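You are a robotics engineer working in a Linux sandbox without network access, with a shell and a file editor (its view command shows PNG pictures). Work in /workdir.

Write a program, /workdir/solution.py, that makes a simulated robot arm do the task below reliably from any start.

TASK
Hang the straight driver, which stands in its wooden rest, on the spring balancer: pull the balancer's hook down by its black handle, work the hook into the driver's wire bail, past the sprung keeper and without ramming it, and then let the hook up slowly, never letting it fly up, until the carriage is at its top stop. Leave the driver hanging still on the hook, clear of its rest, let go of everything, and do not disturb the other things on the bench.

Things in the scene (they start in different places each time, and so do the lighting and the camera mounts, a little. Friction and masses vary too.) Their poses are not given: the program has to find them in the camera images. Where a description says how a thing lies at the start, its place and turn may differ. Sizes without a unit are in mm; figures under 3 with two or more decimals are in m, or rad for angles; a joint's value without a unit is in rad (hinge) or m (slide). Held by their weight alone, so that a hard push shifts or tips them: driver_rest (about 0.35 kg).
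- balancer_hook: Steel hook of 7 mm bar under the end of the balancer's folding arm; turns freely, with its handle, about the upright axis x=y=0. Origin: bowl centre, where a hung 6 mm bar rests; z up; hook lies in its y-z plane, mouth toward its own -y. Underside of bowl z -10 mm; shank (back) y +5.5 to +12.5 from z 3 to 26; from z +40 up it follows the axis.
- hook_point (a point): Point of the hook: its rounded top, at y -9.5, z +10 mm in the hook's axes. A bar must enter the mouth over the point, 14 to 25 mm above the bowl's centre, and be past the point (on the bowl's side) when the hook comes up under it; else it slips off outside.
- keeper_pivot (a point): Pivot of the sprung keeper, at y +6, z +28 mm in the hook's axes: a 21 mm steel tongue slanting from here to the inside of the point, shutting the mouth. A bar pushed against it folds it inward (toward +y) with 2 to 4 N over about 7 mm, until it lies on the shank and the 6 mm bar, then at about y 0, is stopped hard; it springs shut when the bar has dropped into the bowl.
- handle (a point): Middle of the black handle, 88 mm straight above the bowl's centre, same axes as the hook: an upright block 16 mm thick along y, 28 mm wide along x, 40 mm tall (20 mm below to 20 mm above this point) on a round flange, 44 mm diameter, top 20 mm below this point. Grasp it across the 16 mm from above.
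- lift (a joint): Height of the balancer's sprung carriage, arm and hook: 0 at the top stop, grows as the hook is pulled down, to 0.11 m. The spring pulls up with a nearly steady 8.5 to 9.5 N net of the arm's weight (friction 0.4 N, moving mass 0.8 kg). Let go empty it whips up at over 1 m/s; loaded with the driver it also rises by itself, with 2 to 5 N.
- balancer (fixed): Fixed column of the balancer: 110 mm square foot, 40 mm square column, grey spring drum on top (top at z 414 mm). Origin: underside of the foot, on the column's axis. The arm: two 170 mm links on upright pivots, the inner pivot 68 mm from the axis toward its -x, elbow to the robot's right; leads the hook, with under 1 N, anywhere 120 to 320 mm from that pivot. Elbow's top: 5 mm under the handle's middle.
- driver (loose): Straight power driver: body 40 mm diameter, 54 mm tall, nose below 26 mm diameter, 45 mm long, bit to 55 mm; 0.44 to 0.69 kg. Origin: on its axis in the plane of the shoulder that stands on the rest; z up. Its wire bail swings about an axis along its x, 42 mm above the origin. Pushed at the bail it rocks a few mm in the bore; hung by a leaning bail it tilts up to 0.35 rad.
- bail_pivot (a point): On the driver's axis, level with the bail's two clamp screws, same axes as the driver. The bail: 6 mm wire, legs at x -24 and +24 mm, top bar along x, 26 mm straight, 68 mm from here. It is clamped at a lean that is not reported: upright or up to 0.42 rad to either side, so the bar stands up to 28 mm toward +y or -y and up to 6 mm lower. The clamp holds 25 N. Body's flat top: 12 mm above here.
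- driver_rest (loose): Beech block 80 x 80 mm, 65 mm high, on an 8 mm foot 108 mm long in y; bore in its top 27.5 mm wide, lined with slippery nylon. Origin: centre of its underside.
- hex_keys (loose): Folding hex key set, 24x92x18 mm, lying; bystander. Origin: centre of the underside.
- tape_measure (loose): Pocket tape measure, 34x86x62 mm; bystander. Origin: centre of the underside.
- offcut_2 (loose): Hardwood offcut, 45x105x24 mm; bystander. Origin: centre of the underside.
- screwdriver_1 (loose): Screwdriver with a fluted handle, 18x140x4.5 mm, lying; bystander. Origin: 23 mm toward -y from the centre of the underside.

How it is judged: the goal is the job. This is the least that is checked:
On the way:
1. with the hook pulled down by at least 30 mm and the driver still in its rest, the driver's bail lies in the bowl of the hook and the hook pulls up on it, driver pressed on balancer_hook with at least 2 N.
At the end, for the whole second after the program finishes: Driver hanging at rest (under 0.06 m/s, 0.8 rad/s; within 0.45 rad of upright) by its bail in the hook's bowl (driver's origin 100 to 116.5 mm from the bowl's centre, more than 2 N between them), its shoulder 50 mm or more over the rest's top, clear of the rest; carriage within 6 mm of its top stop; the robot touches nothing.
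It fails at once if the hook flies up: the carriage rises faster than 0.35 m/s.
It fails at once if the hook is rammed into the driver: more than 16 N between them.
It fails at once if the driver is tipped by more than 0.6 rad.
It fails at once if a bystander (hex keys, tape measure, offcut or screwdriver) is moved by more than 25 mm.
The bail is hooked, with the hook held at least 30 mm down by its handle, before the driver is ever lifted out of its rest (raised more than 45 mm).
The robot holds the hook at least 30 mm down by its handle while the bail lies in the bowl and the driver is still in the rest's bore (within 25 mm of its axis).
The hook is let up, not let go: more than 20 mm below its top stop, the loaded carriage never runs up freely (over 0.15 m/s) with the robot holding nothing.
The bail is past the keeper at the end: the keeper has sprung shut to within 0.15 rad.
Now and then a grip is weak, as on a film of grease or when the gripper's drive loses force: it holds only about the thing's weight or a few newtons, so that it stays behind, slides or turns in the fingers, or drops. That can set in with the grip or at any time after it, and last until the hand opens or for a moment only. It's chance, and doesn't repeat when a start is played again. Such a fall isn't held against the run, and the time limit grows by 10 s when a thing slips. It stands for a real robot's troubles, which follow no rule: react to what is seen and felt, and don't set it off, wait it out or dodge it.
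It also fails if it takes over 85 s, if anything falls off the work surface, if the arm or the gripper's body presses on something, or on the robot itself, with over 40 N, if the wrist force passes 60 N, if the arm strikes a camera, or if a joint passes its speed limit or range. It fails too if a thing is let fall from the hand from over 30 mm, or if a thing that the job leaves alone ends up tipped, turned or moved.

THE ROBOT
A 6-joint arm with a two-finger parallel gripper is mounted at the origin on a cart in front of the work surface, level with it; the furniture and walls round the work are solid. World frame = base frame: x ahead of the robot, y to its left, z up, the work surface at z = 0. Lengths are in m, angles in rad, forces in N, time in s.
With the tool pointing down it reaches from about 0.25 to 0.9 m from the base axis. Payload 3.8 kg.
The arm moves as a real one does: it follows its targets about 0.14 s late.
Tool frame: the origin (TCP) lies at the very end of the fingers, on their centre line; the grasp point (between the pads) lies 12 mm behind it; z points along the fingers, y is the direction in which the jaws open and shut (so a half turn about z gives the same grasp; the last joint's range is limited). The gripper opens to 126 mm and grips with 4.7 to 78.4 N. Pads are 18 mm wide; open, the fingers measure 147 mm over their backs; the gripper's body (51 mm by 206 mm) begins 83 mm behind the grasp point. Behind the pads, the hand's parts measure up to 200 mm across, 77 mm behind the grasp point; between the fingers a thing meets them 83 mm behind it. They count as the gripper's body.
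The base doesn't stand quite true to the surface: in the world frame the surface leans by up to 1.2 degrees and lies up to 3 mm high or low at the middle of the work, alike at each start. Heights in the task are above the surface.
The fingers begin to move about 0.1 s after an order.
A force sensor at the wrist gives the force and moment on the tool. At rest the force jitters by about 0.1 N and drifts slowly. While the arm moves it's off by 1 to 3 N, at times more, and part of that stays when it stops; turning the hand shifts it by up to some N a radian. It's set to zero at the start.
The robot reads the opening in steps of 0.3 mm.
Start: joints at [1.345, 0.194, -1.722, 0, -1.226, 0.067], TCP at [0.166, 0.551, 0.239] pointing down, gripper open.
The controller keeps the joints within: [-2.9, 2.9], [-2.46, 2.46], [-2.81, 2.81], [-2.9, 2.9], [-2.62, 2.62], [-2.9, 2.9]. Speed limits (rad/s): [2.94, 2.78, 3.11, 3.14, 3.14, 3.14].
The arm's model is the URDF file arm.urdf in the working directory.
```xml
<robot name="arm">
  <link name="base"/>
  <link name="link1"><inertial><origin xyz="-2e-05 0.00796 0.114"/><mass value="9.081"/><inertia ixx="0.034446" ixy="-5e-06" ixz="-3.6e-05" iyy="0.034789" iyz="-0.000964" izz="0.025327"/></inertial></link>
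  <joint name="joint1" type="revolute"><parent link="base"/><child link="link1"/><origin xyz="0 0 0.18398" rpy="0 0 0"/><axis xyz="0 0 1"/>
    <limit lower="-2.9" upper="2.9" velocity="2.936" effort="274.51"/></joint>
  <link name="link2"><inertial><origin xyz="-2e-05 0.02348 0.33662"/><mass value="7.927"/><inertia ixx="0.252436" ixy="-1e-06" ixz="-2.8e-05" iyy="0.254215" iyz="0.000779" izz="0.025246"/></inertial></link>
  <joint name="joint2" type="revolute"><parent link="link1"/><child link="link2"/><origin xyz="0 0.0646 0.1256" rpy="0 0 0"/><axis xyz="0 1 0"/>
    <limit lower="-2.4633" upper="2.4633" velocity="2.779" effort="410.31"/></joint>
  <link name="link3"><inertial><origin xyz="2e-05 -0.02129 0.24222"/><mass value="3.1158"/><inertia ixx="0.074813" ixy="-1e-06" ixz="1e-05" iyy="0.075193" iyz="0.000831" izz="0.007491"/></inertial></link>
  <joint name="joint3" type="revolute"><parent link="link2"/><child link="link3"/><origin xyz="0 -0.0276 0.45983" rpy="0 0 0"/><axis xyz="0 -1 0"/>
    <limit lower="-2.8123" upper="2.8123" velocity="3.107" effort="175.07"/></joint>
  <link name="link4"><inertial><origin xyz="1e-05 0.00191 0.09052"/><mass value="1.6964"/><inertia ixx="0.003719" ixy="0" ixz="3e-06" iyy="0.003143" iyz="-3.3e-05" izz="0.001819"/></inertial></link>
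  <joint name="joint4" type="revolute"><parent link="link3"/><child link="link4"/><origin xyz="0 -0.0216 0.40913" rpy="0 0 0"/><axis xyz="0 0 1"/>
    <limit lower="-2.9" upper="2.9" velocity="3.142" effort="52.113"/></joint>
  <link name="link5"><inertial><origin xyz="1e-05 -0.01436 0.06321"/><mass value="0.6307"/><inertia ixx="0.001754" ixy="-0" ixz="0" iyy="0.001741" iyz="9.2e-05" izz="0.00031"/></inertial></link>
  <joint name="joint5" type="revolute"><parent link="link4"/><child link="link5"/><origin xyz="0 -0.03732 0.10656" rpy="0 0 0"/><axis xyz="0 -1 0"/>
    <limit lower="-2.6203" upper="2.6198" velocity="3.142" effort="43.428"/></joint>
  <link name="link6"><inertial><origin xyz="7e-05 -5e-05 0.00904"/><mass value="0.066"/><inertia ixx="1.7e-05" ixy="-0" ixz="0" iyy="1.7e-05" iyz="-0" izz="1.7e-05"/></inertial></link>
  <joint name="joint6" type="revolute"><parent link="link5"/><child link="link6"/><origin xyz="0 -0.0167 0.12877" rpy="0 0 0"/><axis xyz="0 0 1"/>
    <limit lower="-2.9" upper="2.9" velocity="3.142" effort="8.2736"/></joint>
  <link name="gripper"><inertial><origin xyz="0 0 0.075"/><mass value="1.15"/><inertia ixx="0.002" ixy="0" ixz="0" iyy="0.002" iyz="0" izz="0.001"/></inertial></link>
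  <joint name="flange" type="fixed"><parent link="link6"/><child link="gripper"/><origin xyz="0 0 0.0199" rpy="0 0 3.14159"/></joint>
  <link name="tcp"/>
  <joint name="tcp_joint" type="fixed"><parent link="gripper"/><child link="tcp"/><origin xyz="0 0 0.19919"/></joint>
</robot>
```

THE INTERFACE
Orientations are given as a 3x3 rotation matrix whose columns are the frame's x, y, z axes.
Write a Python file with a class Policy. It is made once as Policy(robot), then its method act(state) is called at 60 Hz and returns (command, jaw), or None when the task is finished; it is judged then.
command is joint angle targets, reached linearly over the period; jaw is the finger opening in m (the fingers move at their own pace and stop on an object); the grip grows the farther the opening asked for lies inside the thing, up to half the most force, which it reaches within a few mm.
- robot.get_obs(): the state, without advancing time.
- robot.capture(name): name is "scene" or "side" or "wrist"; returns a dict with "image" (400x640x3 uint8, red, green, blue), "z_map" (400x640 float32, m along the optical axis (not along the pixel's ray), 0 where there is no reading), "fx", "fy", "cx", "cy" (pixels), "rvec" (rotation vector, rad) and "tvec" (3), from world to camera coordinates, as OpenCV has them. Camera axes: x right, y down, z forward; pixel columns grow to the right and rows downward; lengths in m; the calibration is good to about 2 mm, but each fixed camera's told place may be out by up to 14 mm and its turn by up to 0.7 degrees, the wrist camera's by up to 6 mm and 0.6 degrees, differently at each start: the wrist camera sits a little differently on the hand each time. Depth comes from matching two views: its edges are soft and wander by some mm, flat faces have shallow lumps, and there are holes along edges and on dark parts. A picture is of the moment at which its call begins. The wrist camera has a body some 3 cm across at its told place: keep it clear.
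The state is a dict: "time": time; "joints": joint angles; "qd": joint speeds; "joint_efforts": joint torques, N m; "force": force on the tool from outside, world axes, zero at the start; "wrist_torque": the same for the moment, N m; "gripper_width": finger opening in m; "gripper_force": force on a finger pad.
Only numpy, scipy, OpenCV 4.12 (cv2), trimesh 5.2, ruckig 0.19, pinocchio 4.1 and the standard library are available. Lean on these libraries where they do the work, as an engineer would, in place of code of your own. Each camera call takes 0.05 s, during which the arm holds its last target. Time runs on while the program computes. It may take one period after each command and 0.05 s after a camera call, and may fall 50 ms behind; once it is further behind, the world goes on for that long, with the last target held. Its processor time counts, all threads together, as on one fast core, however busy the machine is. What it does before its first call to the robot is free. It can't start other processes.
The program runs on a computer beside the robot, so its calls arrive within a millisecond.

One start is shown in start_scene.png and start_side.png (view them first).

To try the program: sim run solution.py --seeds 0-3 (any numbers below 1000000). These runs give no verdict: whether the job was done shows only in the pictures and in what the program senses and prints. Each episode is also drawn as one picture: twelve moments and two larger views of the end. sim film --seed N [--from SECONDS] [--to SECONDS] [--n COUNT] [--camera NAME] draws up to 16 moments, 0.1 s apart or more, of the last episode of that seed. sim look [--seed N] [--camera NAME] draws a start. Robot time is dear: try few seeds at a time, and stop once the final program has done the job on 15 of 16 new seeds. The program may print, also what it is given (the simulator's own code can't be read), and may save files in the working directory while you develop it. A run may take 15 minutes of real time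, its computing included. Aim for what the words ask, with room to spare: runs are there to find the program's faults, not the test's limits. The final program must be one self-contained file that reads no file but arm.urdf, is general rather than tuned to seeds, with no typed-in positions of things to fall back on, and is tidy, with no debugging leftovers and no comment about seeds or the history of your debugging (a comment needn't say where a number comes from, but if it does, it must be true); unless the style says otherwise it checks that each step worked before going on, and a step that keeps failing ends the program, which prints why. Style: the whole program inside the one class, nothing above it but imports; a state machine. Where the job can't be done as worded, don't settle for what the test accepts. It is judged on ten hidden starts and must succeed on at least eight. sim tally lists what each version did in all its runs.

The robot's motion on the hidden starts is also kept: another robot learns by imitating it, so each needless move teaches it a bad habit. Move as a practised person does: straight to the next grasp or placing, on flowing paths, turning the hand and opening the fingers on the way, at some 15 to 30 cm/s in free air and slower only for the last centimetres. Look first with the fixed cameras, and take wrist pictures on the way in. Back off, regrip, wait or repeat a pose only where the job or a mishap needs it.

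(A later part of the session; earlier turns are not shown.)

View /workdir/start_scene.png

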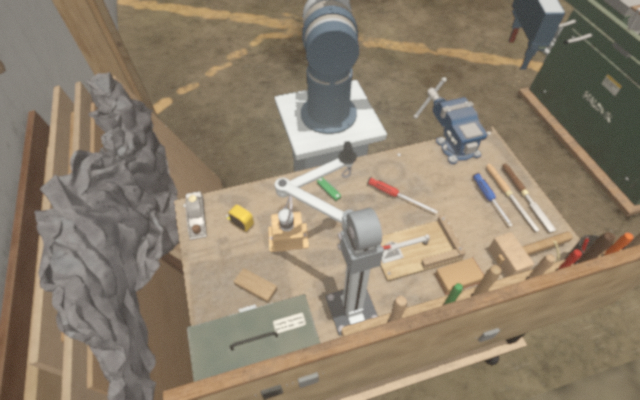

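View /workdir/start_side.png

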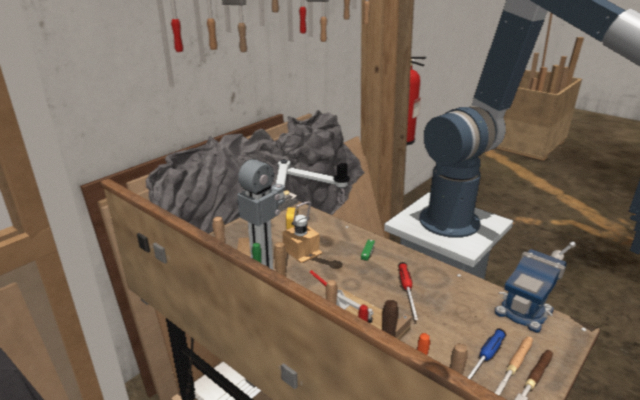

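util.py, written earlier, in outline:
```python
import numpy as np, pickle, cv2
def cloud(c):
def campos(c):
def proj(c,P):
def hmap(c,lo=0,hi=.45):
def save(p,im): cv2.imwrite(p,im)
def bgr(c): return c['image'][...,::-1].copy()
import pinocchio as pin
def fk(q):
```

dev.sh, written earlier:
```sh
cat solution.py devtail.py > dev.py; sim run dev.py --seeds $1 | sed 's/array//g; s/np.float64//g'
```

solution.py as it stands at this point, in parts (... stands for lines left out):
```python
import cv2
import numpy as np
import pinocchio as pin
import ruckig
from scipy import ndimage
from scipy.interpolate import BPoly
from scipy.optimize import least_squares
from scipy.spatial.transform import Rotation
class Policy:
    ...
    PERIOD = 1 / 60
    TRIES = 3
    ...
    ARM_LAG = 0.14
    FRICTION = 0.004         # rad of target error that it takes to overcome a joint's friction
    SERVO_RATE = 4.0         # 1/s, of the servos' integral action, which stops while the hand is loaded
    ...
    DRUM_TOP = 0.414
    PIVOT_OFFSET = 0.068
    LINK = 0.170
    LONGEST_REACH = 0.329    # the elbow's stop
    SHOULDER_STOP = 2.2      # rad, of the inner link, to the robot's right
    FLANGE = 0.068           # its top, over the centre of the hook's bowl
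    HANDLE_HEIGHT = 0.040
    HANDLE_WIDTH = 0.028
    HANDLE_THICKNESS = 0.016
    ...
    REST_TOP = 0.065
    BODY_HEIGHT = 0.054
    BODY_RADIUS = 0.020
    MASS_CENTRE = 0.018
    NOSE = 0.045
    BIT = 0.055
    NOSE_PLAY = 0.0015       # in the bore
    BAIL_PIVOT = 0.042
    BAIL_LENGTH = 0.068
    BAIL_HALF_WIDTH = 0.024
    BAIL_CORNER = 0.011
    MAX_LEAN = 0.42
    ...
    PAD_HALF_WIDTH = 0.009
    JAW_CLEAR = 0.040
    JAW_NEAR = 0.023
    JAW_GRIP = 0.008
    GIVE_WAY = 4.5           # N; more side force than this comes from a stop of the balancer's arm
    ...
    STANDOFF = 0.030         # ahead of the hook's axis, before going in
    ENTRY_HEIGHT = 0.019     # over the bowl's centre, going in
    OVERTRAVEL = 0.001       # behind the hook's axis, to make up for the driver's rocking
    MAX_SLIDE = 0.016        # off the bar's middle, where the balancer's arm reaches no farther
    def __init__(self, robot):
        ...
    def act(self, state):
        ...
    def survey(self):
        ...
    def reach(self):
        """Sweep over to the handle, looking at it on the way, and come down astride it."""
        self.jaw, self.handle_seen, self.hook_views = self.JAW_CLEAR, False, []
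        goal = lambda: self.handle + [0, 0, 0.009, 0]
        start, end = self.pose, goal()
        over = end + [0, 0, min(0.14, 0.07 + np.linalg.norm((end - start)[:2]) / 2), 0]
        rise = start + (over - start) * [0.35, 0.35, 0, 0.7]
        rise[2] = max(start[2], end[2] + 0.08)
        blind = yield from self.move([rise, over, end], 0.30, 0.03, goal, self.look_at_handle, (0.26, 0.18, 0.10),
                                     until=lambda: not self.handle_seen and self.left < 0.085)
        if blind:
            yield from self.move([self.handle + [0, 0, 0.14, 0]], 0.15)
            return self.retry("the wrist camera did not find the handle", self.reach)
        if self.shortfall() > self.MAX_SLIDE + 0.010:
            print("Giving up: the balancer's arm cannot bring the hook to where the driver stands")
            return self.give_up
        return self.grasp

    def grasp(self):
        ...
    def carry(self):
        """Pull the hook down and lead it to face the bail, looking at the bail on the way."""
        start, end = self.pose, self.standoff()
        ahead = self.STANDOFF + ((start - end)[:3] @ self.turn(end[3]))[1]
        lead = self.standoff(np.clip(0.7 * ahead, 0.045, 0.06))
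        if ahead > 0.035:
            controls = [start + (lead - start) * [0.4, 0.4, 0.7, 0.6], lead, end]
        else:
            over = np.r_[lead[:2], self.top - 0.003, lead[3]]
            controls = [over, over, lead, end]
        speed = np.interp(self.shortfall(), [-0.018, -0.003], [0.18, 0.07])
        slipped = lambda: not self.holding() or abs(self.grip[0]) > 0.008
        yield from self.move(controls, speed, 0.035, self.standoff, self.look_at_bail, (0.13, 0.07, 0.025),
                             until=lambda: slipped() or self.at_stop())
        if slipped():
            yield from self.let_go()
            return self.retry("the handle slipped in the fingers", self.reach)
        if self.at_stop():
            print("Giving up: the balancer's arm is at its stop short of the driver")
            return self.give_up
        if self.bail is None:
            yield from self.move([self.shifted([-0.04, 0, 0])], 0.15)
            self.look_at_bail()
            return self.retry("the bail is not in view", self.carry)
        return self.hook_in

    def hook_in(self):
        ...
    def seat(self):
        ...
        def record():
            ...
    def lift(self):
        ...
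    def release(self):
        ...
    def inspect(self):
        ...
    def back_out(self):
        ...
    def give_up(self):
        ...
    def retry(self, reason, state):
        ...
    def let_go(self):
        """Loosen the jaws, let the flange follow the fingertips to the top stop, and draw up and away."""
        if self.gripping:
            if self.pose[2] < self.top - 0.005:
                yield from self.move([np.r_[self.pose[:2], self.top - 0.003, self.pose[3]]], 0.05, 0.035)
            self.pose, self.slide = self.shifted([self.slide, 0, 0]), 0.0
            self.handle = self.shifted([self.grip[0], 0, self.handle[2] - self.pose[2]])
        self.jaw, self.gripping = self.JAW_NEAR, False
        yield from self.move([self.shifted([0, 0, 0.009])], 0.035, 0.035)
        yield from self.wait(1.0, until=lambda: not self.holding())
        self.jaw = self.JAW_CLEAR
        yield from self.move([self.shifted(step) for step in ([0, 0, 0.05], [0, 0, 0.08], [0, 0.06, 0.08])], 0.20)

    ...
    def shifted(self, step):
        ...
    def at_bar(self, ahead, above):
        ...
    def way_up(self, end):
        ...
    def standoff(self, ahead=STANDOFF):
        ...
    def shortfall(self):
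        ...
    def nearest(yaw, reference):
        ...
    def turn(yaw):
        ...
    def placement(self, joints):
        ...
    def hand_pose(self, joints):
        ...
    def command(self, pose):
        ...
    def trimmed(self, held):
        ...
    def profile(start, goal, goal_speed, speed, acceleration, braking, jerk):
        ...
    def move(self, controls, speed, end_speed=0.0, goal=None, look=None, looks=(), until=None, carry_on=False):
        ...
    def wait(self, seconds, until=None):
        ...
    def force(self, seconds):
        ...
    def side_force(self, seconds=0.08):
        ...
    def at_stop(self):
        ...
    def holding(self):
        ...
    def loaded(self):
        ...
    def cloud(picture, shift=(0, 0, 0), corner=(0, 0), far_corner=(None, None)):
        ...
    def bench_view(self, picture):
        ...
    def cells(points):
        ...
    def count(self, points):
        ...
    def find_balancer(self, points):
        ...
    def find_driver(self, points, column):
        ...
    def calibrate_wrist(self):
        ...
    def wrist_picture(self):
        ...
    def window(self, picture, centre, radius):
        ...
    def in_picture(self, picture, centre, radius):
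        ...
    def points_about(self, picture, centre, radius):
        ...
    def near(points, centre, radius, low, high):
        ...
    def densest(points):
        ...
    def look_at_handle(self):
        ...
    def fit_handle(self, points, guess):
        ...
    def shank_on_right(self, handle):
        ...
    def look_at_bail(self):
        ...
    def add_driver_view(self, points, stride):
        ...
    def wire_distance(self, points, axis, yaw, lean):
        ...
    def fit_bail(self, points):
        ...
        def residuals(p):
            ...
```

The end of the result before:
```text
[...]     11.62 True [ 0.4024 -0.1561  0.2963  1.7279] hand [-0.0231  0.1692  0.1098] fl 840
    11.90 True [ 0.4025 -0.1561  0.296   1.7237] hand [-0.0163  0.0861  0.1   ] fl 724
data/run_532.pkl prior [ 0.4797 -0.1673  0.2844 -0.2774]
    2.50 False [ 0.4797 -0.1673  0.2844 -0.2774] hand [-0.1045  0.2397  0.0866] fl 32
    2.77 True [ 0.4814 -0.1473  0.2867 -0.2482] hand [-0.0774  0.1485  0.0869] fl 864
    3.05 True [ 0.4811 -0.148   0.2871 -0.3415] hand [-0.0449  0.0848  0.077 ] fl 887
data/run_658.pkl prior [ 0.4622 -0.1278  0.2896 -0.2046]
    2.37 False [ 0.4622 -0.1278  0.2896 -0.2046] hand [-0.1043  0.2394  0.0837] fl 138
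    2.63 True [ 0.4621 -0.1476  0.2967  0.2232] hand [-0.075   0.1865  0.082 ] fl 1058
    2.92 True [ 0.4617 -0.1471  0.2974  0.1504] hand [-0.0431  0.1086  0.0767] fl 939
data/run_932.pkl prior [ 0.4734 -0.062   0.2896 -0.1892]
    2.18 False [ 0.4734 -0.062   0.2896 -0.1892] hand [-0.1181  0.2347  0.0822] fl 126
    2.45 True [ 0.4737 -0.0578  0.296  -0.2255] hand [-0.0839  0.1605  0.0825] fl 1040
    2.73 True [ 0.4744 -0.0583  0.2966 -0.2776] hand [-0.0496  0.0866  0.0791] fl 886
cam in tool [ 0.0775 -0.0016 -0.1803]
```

```bash
cd /workdir && cat > clr.py <<'E'
from util import *
import sys
for tag in sys.argv[1:]:
    log,pics,v=pickle.load(open(f'data/run_{tag}.pkl','rb'))
    i=[k for k,l in enumerate(log) if l['name']=='carry'][0]; g=log[i]['pose']
    P=np.array([l['pose'] for l in log[:i]]); c,s=np.cos(g[3]),np.sin(g[3]); R=np.array([[c,-s,0],[s,c,0],[0,0,1]])
    Q=(P[:,:3]-g[:3])@R; k=np.argmax(Q[:,2])
    print(tag,[ (h,(Q[k:][np.argmax(Q[k:,2]<h)][:2]*1000).round(1).tolist()) for h in(.06,.05,.04,.02)])
E
python clr.py 412 1113 1227 1262 1322 1449 1512 1758 2023 4857 493 515 532 658 932
```

```text
412 [(0.06, [-12.5, 24.2]), (0.05, [-8.7, 12.0]), (0.04, [-5.3, 3.7]), (0.02, [-2.9, -0.1])]
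1113 [(0.06, [-11.5, 30.1]), (0.05, [-9.8, 17.1]), (0.04, [-7.0, 8.0]), (0.02, [-2.6, 1.3])]
1227 [(0.06, [-23.9, 17.8]), (0.05, [-15.5, 10.2]), (0.04, [-7.0, 4.6]), (0.02, [-2.5, 0.3])]
1262 [(0.06, [-21.1, 16.6]), (0.05, [-11.2, 8.0]), (0.04, [-6.0, 3.7]), (0.02, [-2.4, -0.3])]
1322 [(0.06, [-19.1, 12.5]), (0.05, [-11.3, 6.5]), (0.04, [-6.5, 2.9]), (0.02, [-2.5, -0.1])]
1449 [(0.06, [-11.5, 17.2]), (0.05, [-6.3, 9.0]), (0.04, [-4.5, 5.7]), (0.02, [-2.6, 1.8])]
1512 [(0.06, [-20.9, 8.1]), (0.05, [-10.9, 3.1]), (0.04, [-6.0, 0.7]), (0.02, [-2.7, -0.9])]
1758 [(0.06, [-15.4, 33.1]), (0.05, [-11.3, 20.4]), (0.04, [-6.7, 9.3]), (0.02, [-2.1, 1.1])]
2023 [(0.06, [-23.4, 22.4]), (0.05, [-12.7, 12.2]), (0.04, [-6.9, 6.3]), (0.02, [-3.0, 0.8])]
4857 [(0.06, [-5.2, 35.5]), (0.05, [-6.6, 21.1]), (0.04, [-6.4, 9.4]), (0.02, [-3.1, 0.6])]
493 [(0.06, [-11.9, 12.4]), (0.05, [-7.0, 6.7]), (0.04, [-4.7, 3.6]), (0.02, [-1.9, 0.1])]
515 [(0.06, [-4.4, 24.0]), (0.05, [-1.9, 10.6]), (0.04, [-1.6, 4.2]), (0.02, [-2.1, 0.8])]
532 [(0.06, [-32.7, 25.4]), (0.05, [-21.1, 13.8]), (0.04, [-12.8, 5.7]), (0.02, [-2.0, -1.9])]
658 [(0.06, [-10.3, 32.1]), (0.05, [-8.0, 17.8]), (0.04, [-4.6, 6.6]), (0.02, [-2.3, 0.8])]
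932 [(0.06, [-17.9, 13.5]), (0.05, [-9.9, 7.2]), (0.04, [-5.5, 2.9]), (0.02, [-2.2, -0.5])]
```

```bash
cd /workdir && cat > /tmp/e.py <<'E'
s=open('solution.py').read()
def rep(a,b):
    global s
    assert s.count(a)==1,a
    s=s.replace(a,b)
rep('''        over = end + [0, 0, min(0.14, 0.07 + np.linalg.norm((end - start)[:2]) / 2), 0]
''','''        over = end + [0, 0, min(0.13, 0.06 + np.linalg.norm((end - start)[:2]) / 4), 0]
''')
rep('''        blind = yield from self.move([rise, over, end], 0.30, 0.03, goal, self.look_at_handle, (0.26, 0.18, 0.10),
                                     until=lambda: not self.handle_seen and self.left < 0.085)
''','''        controls = [rise, over, end + [0, 0, 0.075, 0], end]
        blind = yield from self.move(controls, 0.30, 0.03, goal, self.look_at_handle, (0.26, 0.18, 0.10),
                                     until=lambda: not self.handle_seen and self.left < 0.085)
''')
rep('''        yield from self.move([self.shifted(step) for step in ([0, 0, 0.05], [0, 0, 0.08], [0, 0.06, 0.08])], 0.20)
''','''        yield from self.move([self.shifted(step) for step in ([0, 0, 0.05], [0, 0, 0.08], [-0.05, 0.07, 0.08])], 0.20)
''')
open('solution.py','w').write(s)
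E
python /tmp/e.py; bash dev.sh 2003,2004,2007
```

```text
seed 2003: ran (12.6 s)
  peaks (forces smoothed over 0.04 s; joint_speed as a share of its limit): {'wrist_N': 9.94, 'joint_speed': 0.28}
  printed:
       handle [ 0.4691 -0.1889  0.2866 -0.2342] [ 0.3991 -0.3056  0.054 ] [-0.4563  0.3491] 0.033
       handle [ 0.46   -0.1794  0.2909 -0.0397] [ 0.3992 -0.3058  0.0544] [-0.4542  0.3517] 0.033
       shank 162 0.0106 yaw -0.05
       handle [ 0.4608 -0.1791  0.2914 -0.0463] [ 0.3995 -0.3061  0.0549] [-0.4483  0.3531] 0.036
    3.93 grasp F [ 0.2515 -0.2343 -0.4605] w 0.0399 slide 0.0000 short -0.085 pitch 0.00
       bail [ 0.4013 -0.3068  0.0555] [-0.4372  0.3476] grip [-0.0012  0.     -0.0044]
    5.62 hook_in F [0.6378 0.0109 8.7901] w 0.0158 slide 0.0000 
    Done: the driver hangs still, its shoulder 61 mm over the rest
    11.15 end F [ 0.8127  0.0273 -0.0172] w 0.0399 slide 0.0000 
    gripforce [39.282  39.4444 40.3667 41.7989]
    tag 3281
seed 2004: ran (12.85 s)
  peaks (forces smoothed over 0.04 s; joint_speed as a share of its limit): {'wrist_N': 9.94, 'joint_speed': 0.26}
  printed:
       handle [ 0.5001 -0.1412  0.2781 -0.2524] [ 0.4623 -0.2945  0.053 ] None 0.021
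       handle [ 0.492  -0.1323  0.29   -0.1623] [ 0.4651 -0.2971  0.0534] [ 0.16  -0.365] 0.034
       shank 169 0.0116 yaw -0.13
       handle [ 0.4923 -0.1326  0.2904 -0.1304] [ 0.4649 -0.2973  0.0537] [ 0.169  -0.3622] 0.023
    3.82 grasp F [-0.9508 -0.0726 -0.6283] w 0.0399 slide 0.0000 short -0.108 pitch 0.00
       bail [ 0.4647 -0.299   0.0542] [ 0.135  -0.3505] grip [-0.0013  0.     -0.0032]
    5.85 hook_in F [ 0.5834 -0.2532  9.1243] w 0.0158 slide 0.0000 
    Done: the driver hangs still, its shoulder 59 mm over the rest
    11.40 end F [ 0.3219 -0.2595 -0.1608] w 0.0399 slide 0.0000 
    gripforce [40.8782 41.142  41.4697 41.9057]
    tag 1414
seed 2007: ran (13.07 s)
  peaks (forces smoothed over 0.04 s; joint_speed as a share of its limit): {'wrist_N': 37.83, 'joint_speed': 0.28}
  printed:
       handle [ 0.4616 -0.0909  0.2997 -0.1956] [ 0.3351 -0.3052  0.0608] [0.1589 0.3135] 0.036
       handle [ 0.4703 -0.0817  0.2963  0.0047] [ 0.3354 -0.3057  0.0604] [0.1784 0.3242] 0.034
       shank 119 0.0106 yaw 0.01
       handle [ 0.4707 -0.0819  0.2959  0.0057] [ 0.3351 -0.3056  0.0601] [0.17   0.3209] 0.027
    3.63 grasp F [0.6465 0.357  0.6917] w 0.0399 slide 0.0000 short 0.024 pitch 0.00
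       bail [ 0.3352 -0.3036  0.0588] [0.1734 0.3035] grip [-0.0006  0.      0.0006]
    Giving up: the balancer's arm is at its stop short of the driver
    7.73 give_up F [31.8689  9.8075  9.4332] w 0.0158 slide 0.0055 
    11.67 end F [ 0.6087  0.2974 -0.2772] w 0.0399 slide 0.0000 
    gripforce [41.2199 41.4046 41.6887 42.2322]
    tag 444
seed 2003 drawn, picture: /workdir/pics/film_83_2003.png
seed 2004 drawn, picture: /workdir/pics/film_83_2004.png
seed 2007 drawn, picture: /workdir/pics/film_83_2007.png
3 run
```

```bash
cd /workdir && cat > geo.py <<'E'
from util import *
import glob
from solution import Policy
class Fake:
    def __init__(s,d): s.d=d
    def capture(s,n): return s.d[n]
    def get_obs(s): return s.d['st']
seen=set()
for f in sorted(glob.glob('data/run_*'))+sorted(glob.glob('data/start*')):
    d=pickle.load(open(f,'rb'))
    if isinstance(d,tuple): pics=d[1]; d=dict(scene=pics[0],side=pics[1],wrist=pics[2],st=pics[2]['st'])
    k=round(d['scene']['tvec'][0],5)
    if k in seen: continue
    seen.add(k)
    p=Policy(Fake(d)); p.act(d['st']); piv=p.balancer[0]+p.shoulder[:2]
    print(f[5:-4].ljust(12),'driver',p.shoulder[:2],'pivot',piv,'yaw %.2f'%p.balancer[1],'dist %.3f'%np.linalg.norm(p.balancer[0]),'short %.3f'%p.shortfall())
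E
python geo.py; python clr.py 3281 1414 444
```

View /workdir/pics/film_83_2007.png

```text
run_1013     driver [ 0.5675 -0.2525] pivot [ 0.6261 -0.1442] yaw -0.18 dist 0.123 short 0.025
run_1113     driver [ 0.4125 -0.3025] pivot [ 0.6329 -0.1914] yaw 0.17 dist 0.247 short -0.100
run_1227     driver [ 0.5425 -0.1725] pivot [ 0.6544 -0.1495] yaw -0.14 dist 0.114 short -0.072
run_1262     driver [ 0.4575 -0.1875] pivot [ 0.6295 -0.1637] yaw -0.19 dist 0.174 short -0.115
run_1322     driver [ 0.3975 -0.3625] pivot [ 0.6195 -0.1408] yaw -0.07 dist 0.314 short -0.038
run_14       driver [ 0.5525 -0.2775] pivot [ 0.6354 -0.1781] yaw -0.12 dist 0.129 short -0.006
run_1414     driver [ 0.4725 -0.3025] pivot [ 0.6509 -0.19  ] yaw 0.07 dist 0.211 short -0.114
run_1449     driver [ 0.3825 -0.2425] pivot [ 0.6514 -0.1614] yaw -0.18 dist 0.281 short -0.061
run_1512     driver [ 0.4275 -0.2525] pivot [ 0.6405 -0.1436] yaw -0.11 dist 0.239 short -0.106
run_1758     driver [ 0.5825 -0.1825] pivot [ 0.6586 -0.1528] yaw 0.21 dist 0.082 short -0.057
run_2023     driver [ 0.4325 -0.2875] pivot [ 0.6667 -0.0877] yaw -0.15 dist 0.308 short -0.041
run_2265     driver [ 0.5675 -0.2125] pivot [ 0.622  -0.1548] yaw 0.18 dist 0.079 short -0.022
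run_3020     driver [ 0.4625 -0.3575] pivot [ 0.6303 -0.1805] yaw 0.14 dist 0.244 short -0.109
run_3281     driver [ 0.4125 -0.3175] pivot [ 0.6376 -0.1806] yaw 0.19 dist 0.263 short -0.084
run_412      driver [ 0.5375 -0.1825] pivot [ 0.6273 -0.1855] yaw -0.00 dist 0.090 short -0.078
run_444      driver [ 0.3275 -0.3125] pivot [ 0.645  -0.1443] yaw 0.04 dist 0.359 short 0.014
run_480      driver [ 0.4925 -0.2175] pivot [ 0.6377 -0.1719] yaw -0.15 dist 0.152 short -0.083
run_4857     driver [ 0.5125 -0.3125] pivot [ 0.6717 -0.1735] yaw 0.12 dist 0.211 short -0.099
run_493      driver [ 0.5225 -0.2875] pivot [ 0.5977 -0.172 ] yaw -0.12 dist 0.138 short 0.005
run_515      driver [ 0.4325 -0.3625] pivot [ 0.5886 -0.1725] yaw 0.09 dist 0.246 short -0.094
run_532      driver [ 0.5925 -0.4075] pivot [ 0.6477 -0.204 ] yaw 0.00 dist 0.211 short -0.018
run_658      driver [ 0.4625 -0.2175] pivot [ 0.6554 -0.1471] yaw -0.04 dist 0.205 short -0.128
run_932      driver [ 0.4075 -0.2525] pivot [ 0.6407 -0.1364] yaw 0.01 dist 0.260 short -0.084
start11      driver [ 0.4075 -0.2925] pivot [ 0.61   -0.1372] yaw -0.09 dist 0.255 short -0.094
start12      driver [ 0.3225 -0.2875] pivot [ 0.6074 -0.1675] yaw -0.22 dist 0.309 short -0.036
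start13      driver [ 0.3925 -0.3125] pivot [ 0.6551 -0.1386] yaw -0.10 dist 0.315 short -0.033
start14      driver [ 0.4525 -0.2075] pivot [ 0.6233 -0.1497] yaw 0.14 dist 0.180 short -0.128
start15      driver [ 0.4475 -0.2525] pivot [ 0.6412 -0.1557] yaw -0.17 dist 0.217 short -0.105
start_14029  driver [ 0.5325 -0.2675] pivot [ 0.6505 -0.1797] yaw -0.14 dist 0.147 short -0.041
start_24514  driver [ 0.4575 -0.1275] pivot [ 0.6012 -0.127 ] yaw -0.21 dist 0.144 short -0.106
start_3029   driver [ 0.3875 -0.2075] pivot [ 0.6395 -0.1294] yaw 0.13 dist 0.264 short -0.076
start_32460  driver [ 0.5875 -0.2875] pivot [ 0.6394 -0.1406] yaw -0.06 dist 0.156 short 0.018
start_32629  driver [ 0.5775 -0.3625] pivot [ 0.6052 -0.1884] yaw -0.01 dist 0.176 short 0.023
start_45413  driver [ 0.3875 -0.1825] pivot [ 0.6782 -0.1345] yaw -0.02 dist 0.295 short -0.043
start_4679   driver [ 0.5125 -0.2425] pivot [ 0.568  -0.1815] yaw 0.20 dist 0.082 short -0.022
start_5370   driver [ 0.5075 -0.2925] pivot [ 0.6339 -0.192 ] yaw 0.08 dist 0.162 short -0.074
3281 [(0.06, [-12.0, 10.9]), (0.05, [-6.5, 4.6]), (0.04, [-4.2, 1.9]), (0.02, [-2.9, 0.5])]
1414 [(0.06, [-11.6, 9.1]), (0.05, [-5.5, 3.6]), (0.04, [-3.5, 1.4]), (0.02, [-2.7, 0.4])]
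444 [(0.06, [-7.6, 9.2]), (0.05, [-4.3, 4.2]), (0.04, [-3.4, 2.3]), (0.02, [-2.3, 1.0])]
```

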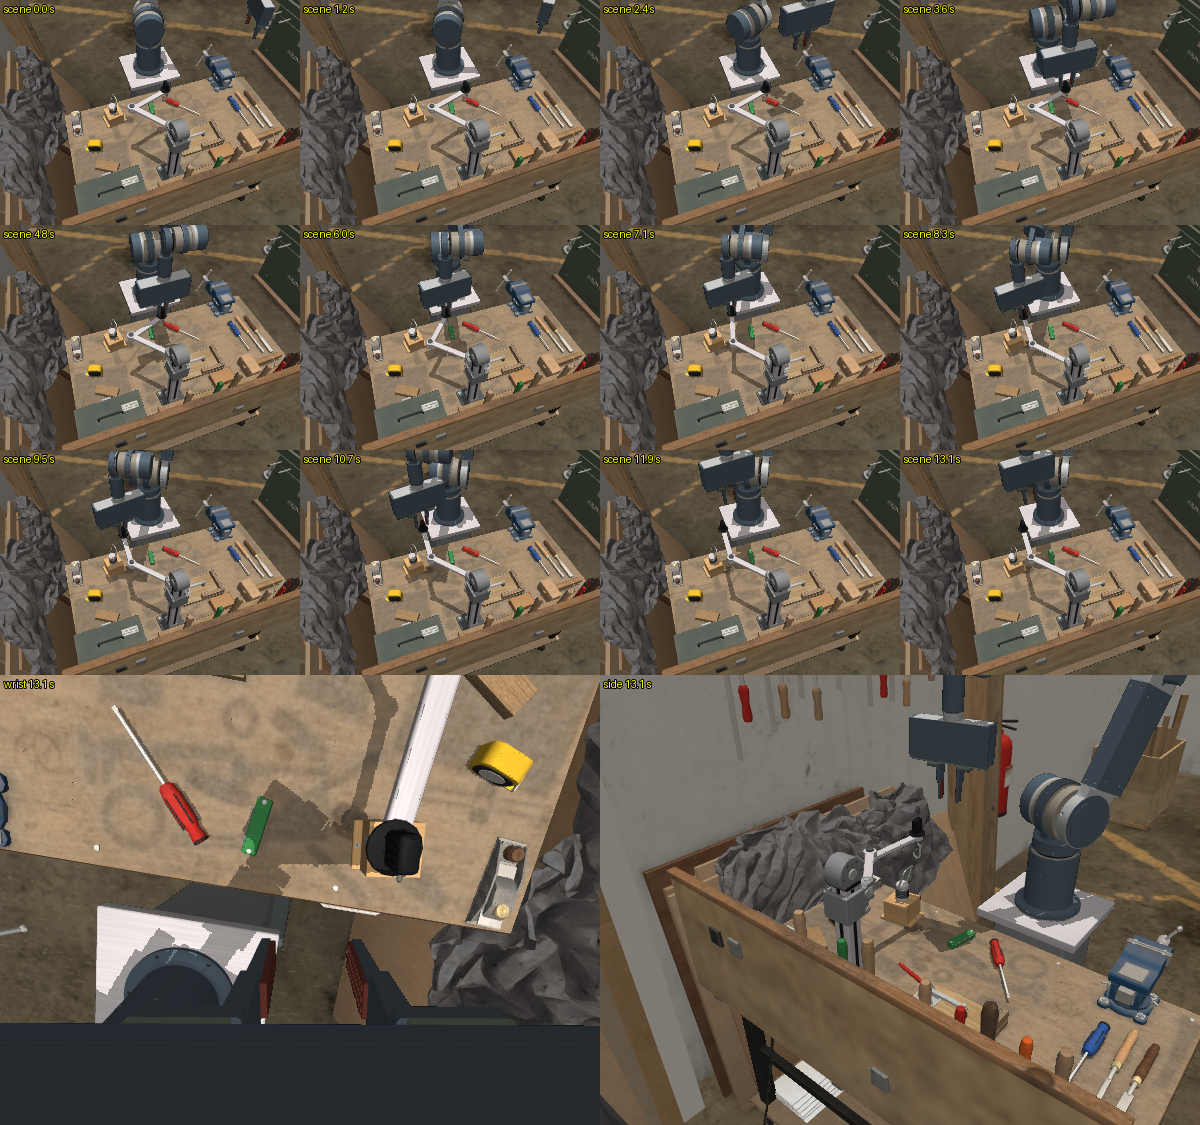

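```bash
cd /workdir && cat > iv.py <<'E'
from util import *
import sys
r=[]
for tag in sys.argv[1:]:
    log,pics,v=pickle.load(open(f'data/run_{tag}.pkl','rb'))
    c=[c for c in pics if c['name']=='wrist'][-1]
    r.append(np.vstack([bgr(c),hmap(c,0.04,.34)]))
save('pics/a.png',np.hstack(r))
E
python iv.py 3281 1414
```

View /workdir/pics/a.png

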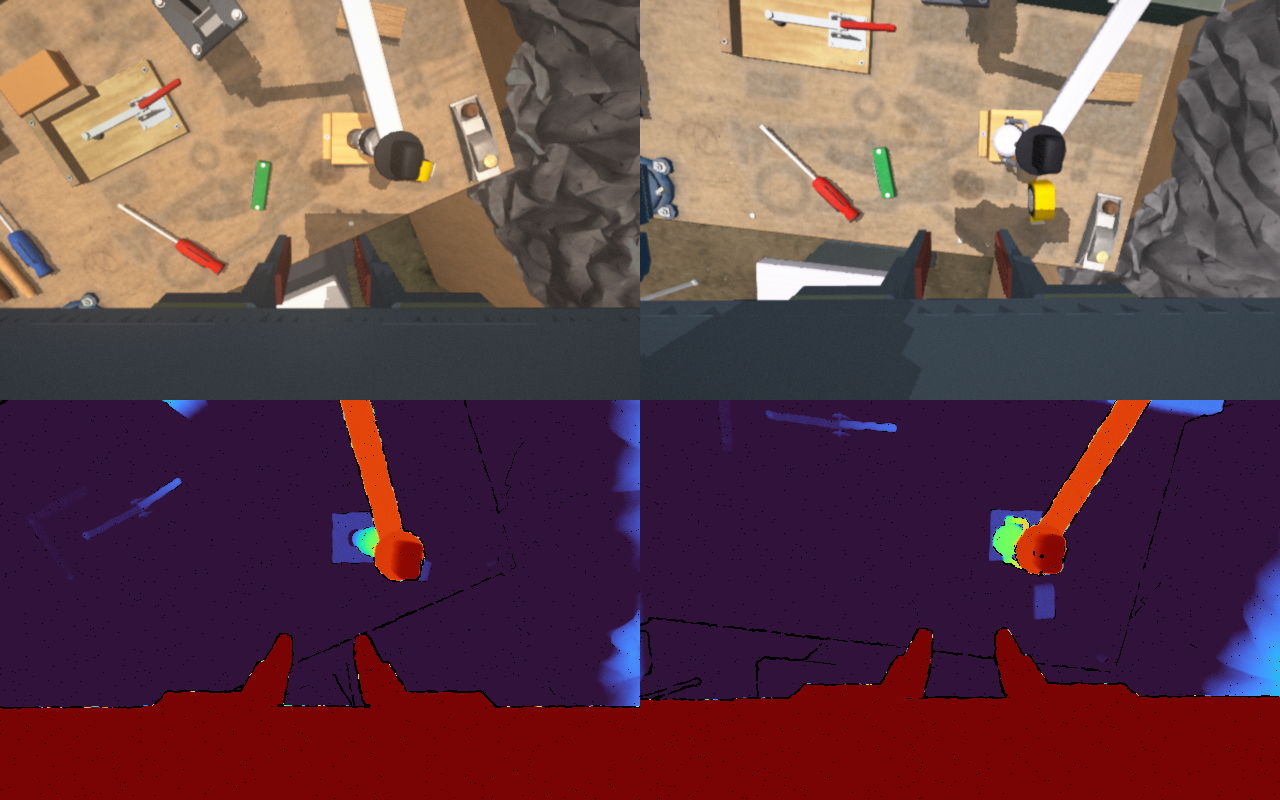

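```bash
cd /workdir && cat > /tmp/e.py <<'E'
s=open('solution.py').read()
def rep(a,b):
    global s
    assert s.count(a)==1,a
    s=s.replace(a,b)
rep('''        yield from self.move([self.shifted(step) for step in ([0, 0, 0.05], [0, 0, 0.08], [-0.05, 0.07, 0.08])], 0.20)
''','''        yield from self.move([self.shifted(step) for step in ([0, 0, 0.07], [0, 0, 0.08], [-0.05, 0.11, 0.07])], 0.22)
''')
rep("self.MAX_SLIDE + 0.010:","self.MAX_SLIDE + 0.005:")
rep("np.interp(self.shortfall(), [-0.018, -0.003], [0.18, 0.07])","np.interp(self.shortfall(), [-0.018, -0.003, 0.010], [0.18, 0.07, 0.05])")
open('solution.py','w').write(s)
E
python /tmp/e.py; awk 'length>120' solution.py; sim run solution.py --seeds 3000-3003
```

```text
seed 3000: ran (12.43 s)
  peaks (forces smoothed over 0.04 s; joint_speed as a share of its limit): {'wrist_N': 10.39, 'joint_speed': 0.27}
  printed:
    Done: the driver hangs still, its shoulder 61 mm over the rest
seed 3001: ran (12.05 s)
  peaks (forces smoothed over 0.04 s; joint_speed as a share of its limit): {'wrist_N': 10.15, 'joint_speed': 0.27}
  printed:
    Done: the driver hangs still, its shoulder 59 mm over the rest
seed 3002: ran (12.02 s)
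  peaks (forces smoothed over 0.04 s; joint_speed as a share of its limit): {'wrist_N': 10.4, 'joint_speed': 0.31}
  printed:
    Done: the driver hangs still, its shoulder 59 mm over the rest
seed 3003: ran (12.07 s, 0.07 s of it while the program computed)
  peaks (forces smoothed over 0.04 s; joint_speed as a share of its limit): {'wrist_N': 11.82, 'joint_speed': 0.3}
  printed:
    Done: the driver hangs still, its shoulder 59 mm over the rest
seed 3000 drawn, picture: /workdir/pics/film_87_3000.png
seed 3001 drawn, picture: /workdir/pics/film_87_3001.png
seed 3002 drawn, picture: /workdir/pics/film_87_3002.png
seed 3003 drawn, picture: /workdir/pics/film_87_3003.png
4 run
```

View /workdir/pics/film_87_3003.png

```bash
cd /workdir && sim run solution.py --seeds 3004-3007
```

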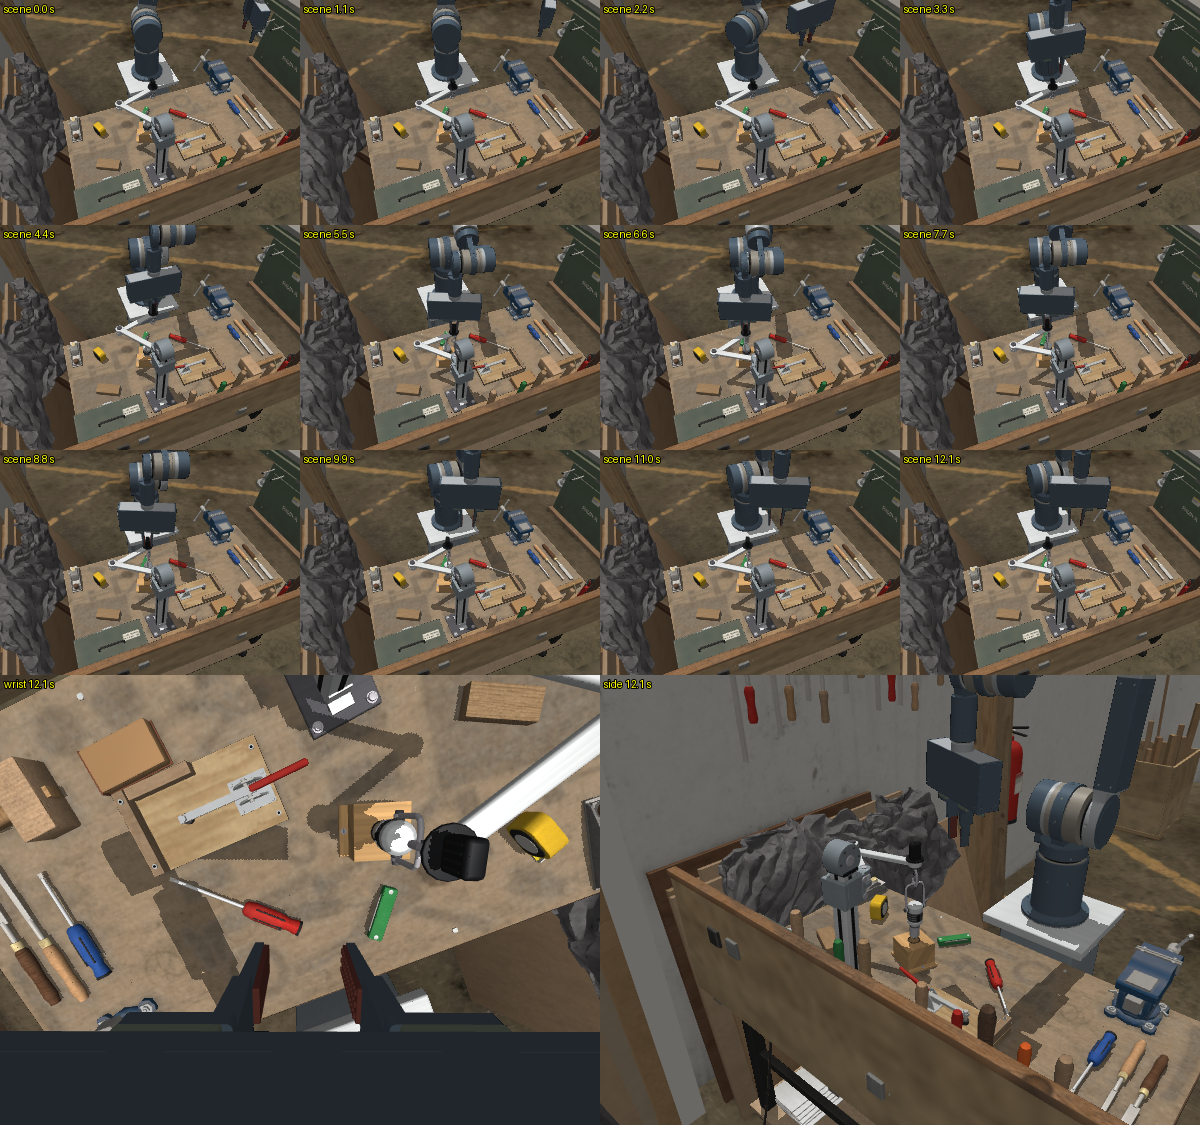

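```text
seed 3004: ran (11.47 s)
  peaks (forces smoothed over 0.04 s; joint_speed as a share of its limit): {'wrist_N': 41.03, 'joint_speed': 0.29}
  printed:
    Giving up: the balancer's arm is at its stop short of the driver
seed 3005: ran (12.15 s)
  peaks (forces smoothed over 0.04 s; joint_speed as a share of its limit): {'wrist_N': 10.18, 'joint_speed': 0.43}
  printed:
    Done: the driver hangs still, its shoulder 59 mm over the rest
seed 3006: ran (12.53 s)
  peaks (forces smoothed over 0.04 s; joint_speed as a share of its limit): {'wrist_N': 10.29, 'joint_speed': 0.29}
  printed:
    Done: the driver hangs still, its shoulder 61 mm over the rest
seed 3007: ran (12.67 s)
  peaks (forces smoothed over 0.04 s; joint_speed as a share of its limit): {'wrist_N': 9.68, 'joint_speed': 0.27}
  printed:
    Done: the driver hangs still, its shoulder 58 mm over the rest
seed 3004 drawn, picture: /workdir/pics/film_91_3004.png
seed 3005 drawn, picture: /workdir/pics/film_91_3005.png
seed 3006 drawn, picture: /workdir/pics/film_91_3006.png
seed 3007 drawn, picture: /workdir/pics/film_91_3007.png
4 run
```

View /workdir/pics/film_91_3004.png

```bash
cd /workdir && bash dev.sh 3004
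```

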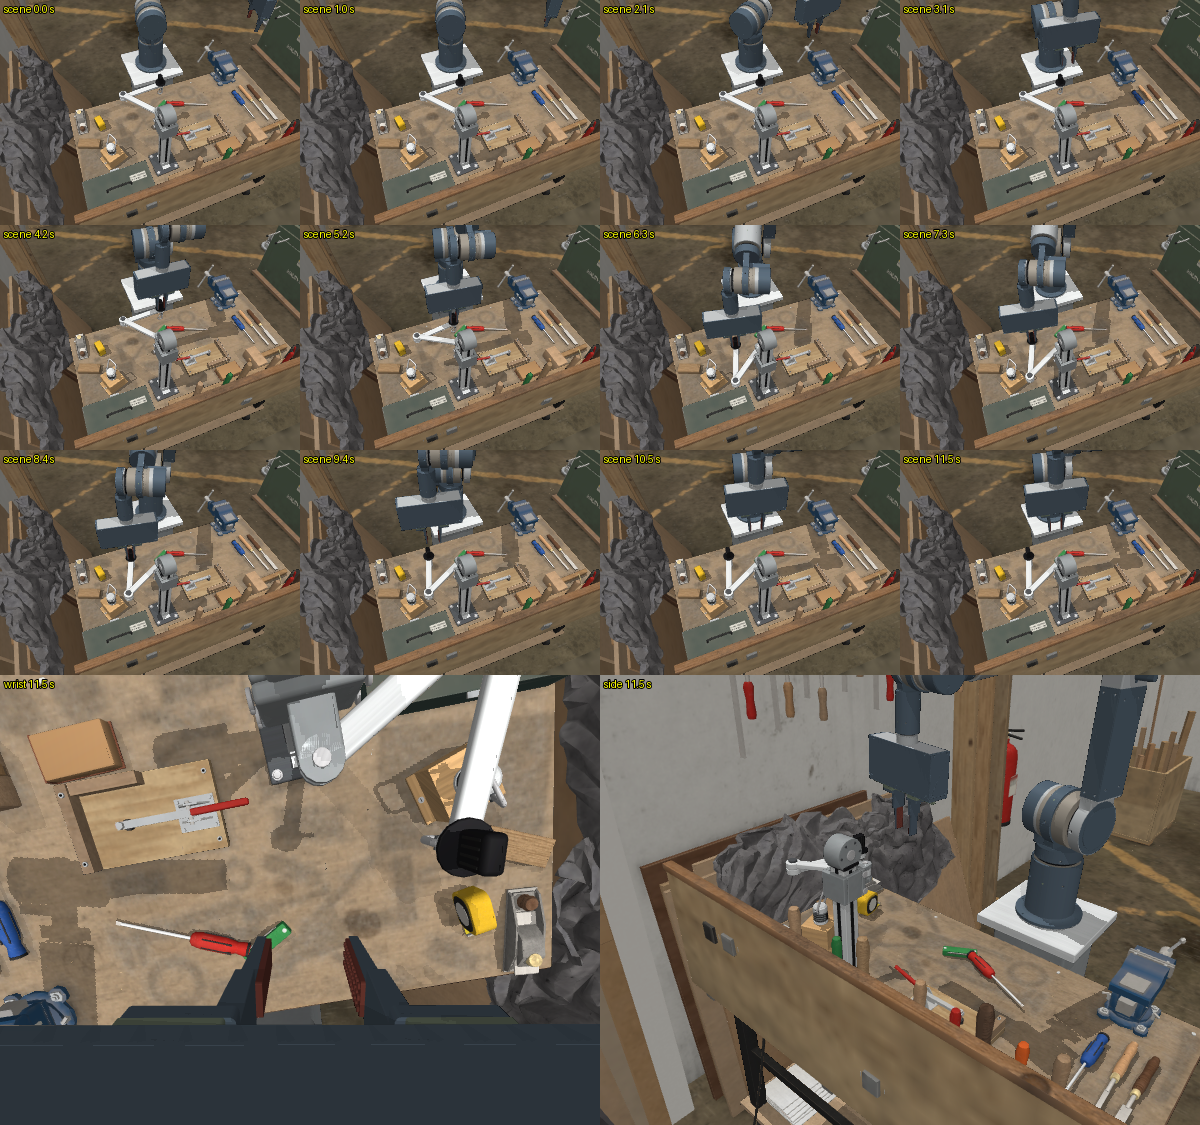

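```text
seed 3004: ran (11.57 s)
  peaks (forces smoothed over 0.04 s; joint_speed as a share of its limit): {'wrist_N': 41.48, 'joint_speed': 0.29}
  printed:
       handle [ 0.4446 -0.1104  0.2932 -0.2591] [ 0.5525 -0.3825  0.0559] None 0.017
       handle [ 0.4497 -0.1176  0.2971 -0.0403] [ 0.5525 -0.3825  0.0618] None 0.02
       shank 181 0.011 yaw -0.10
       handle [ 0.4499 -0.118   0.2974 -0.1044] [ 0.5525 -0.3825  0.0621] None 0.021
    3.68 grasp F [-0.1454  0.3139  0.159 ] w 0.0399 slide 0.0000 short -0.010 pitch 0.00
    Giving up: the balancer's arm is at its stop short of the driver
    6.25 give_up F [-33.8426  14.4192  10.2919] w 0.0158 slide -0.0030 
    10.17 end F [-0.7638  0.8724  0.1382] w 0.0399 slide 0.0000 
    gripforce [39.9415 40.0477 40.2191 40.7515]
    tag 779
seed 3004 drawn, picture: /workdir/pics/film_92_3004.png
1 run
```

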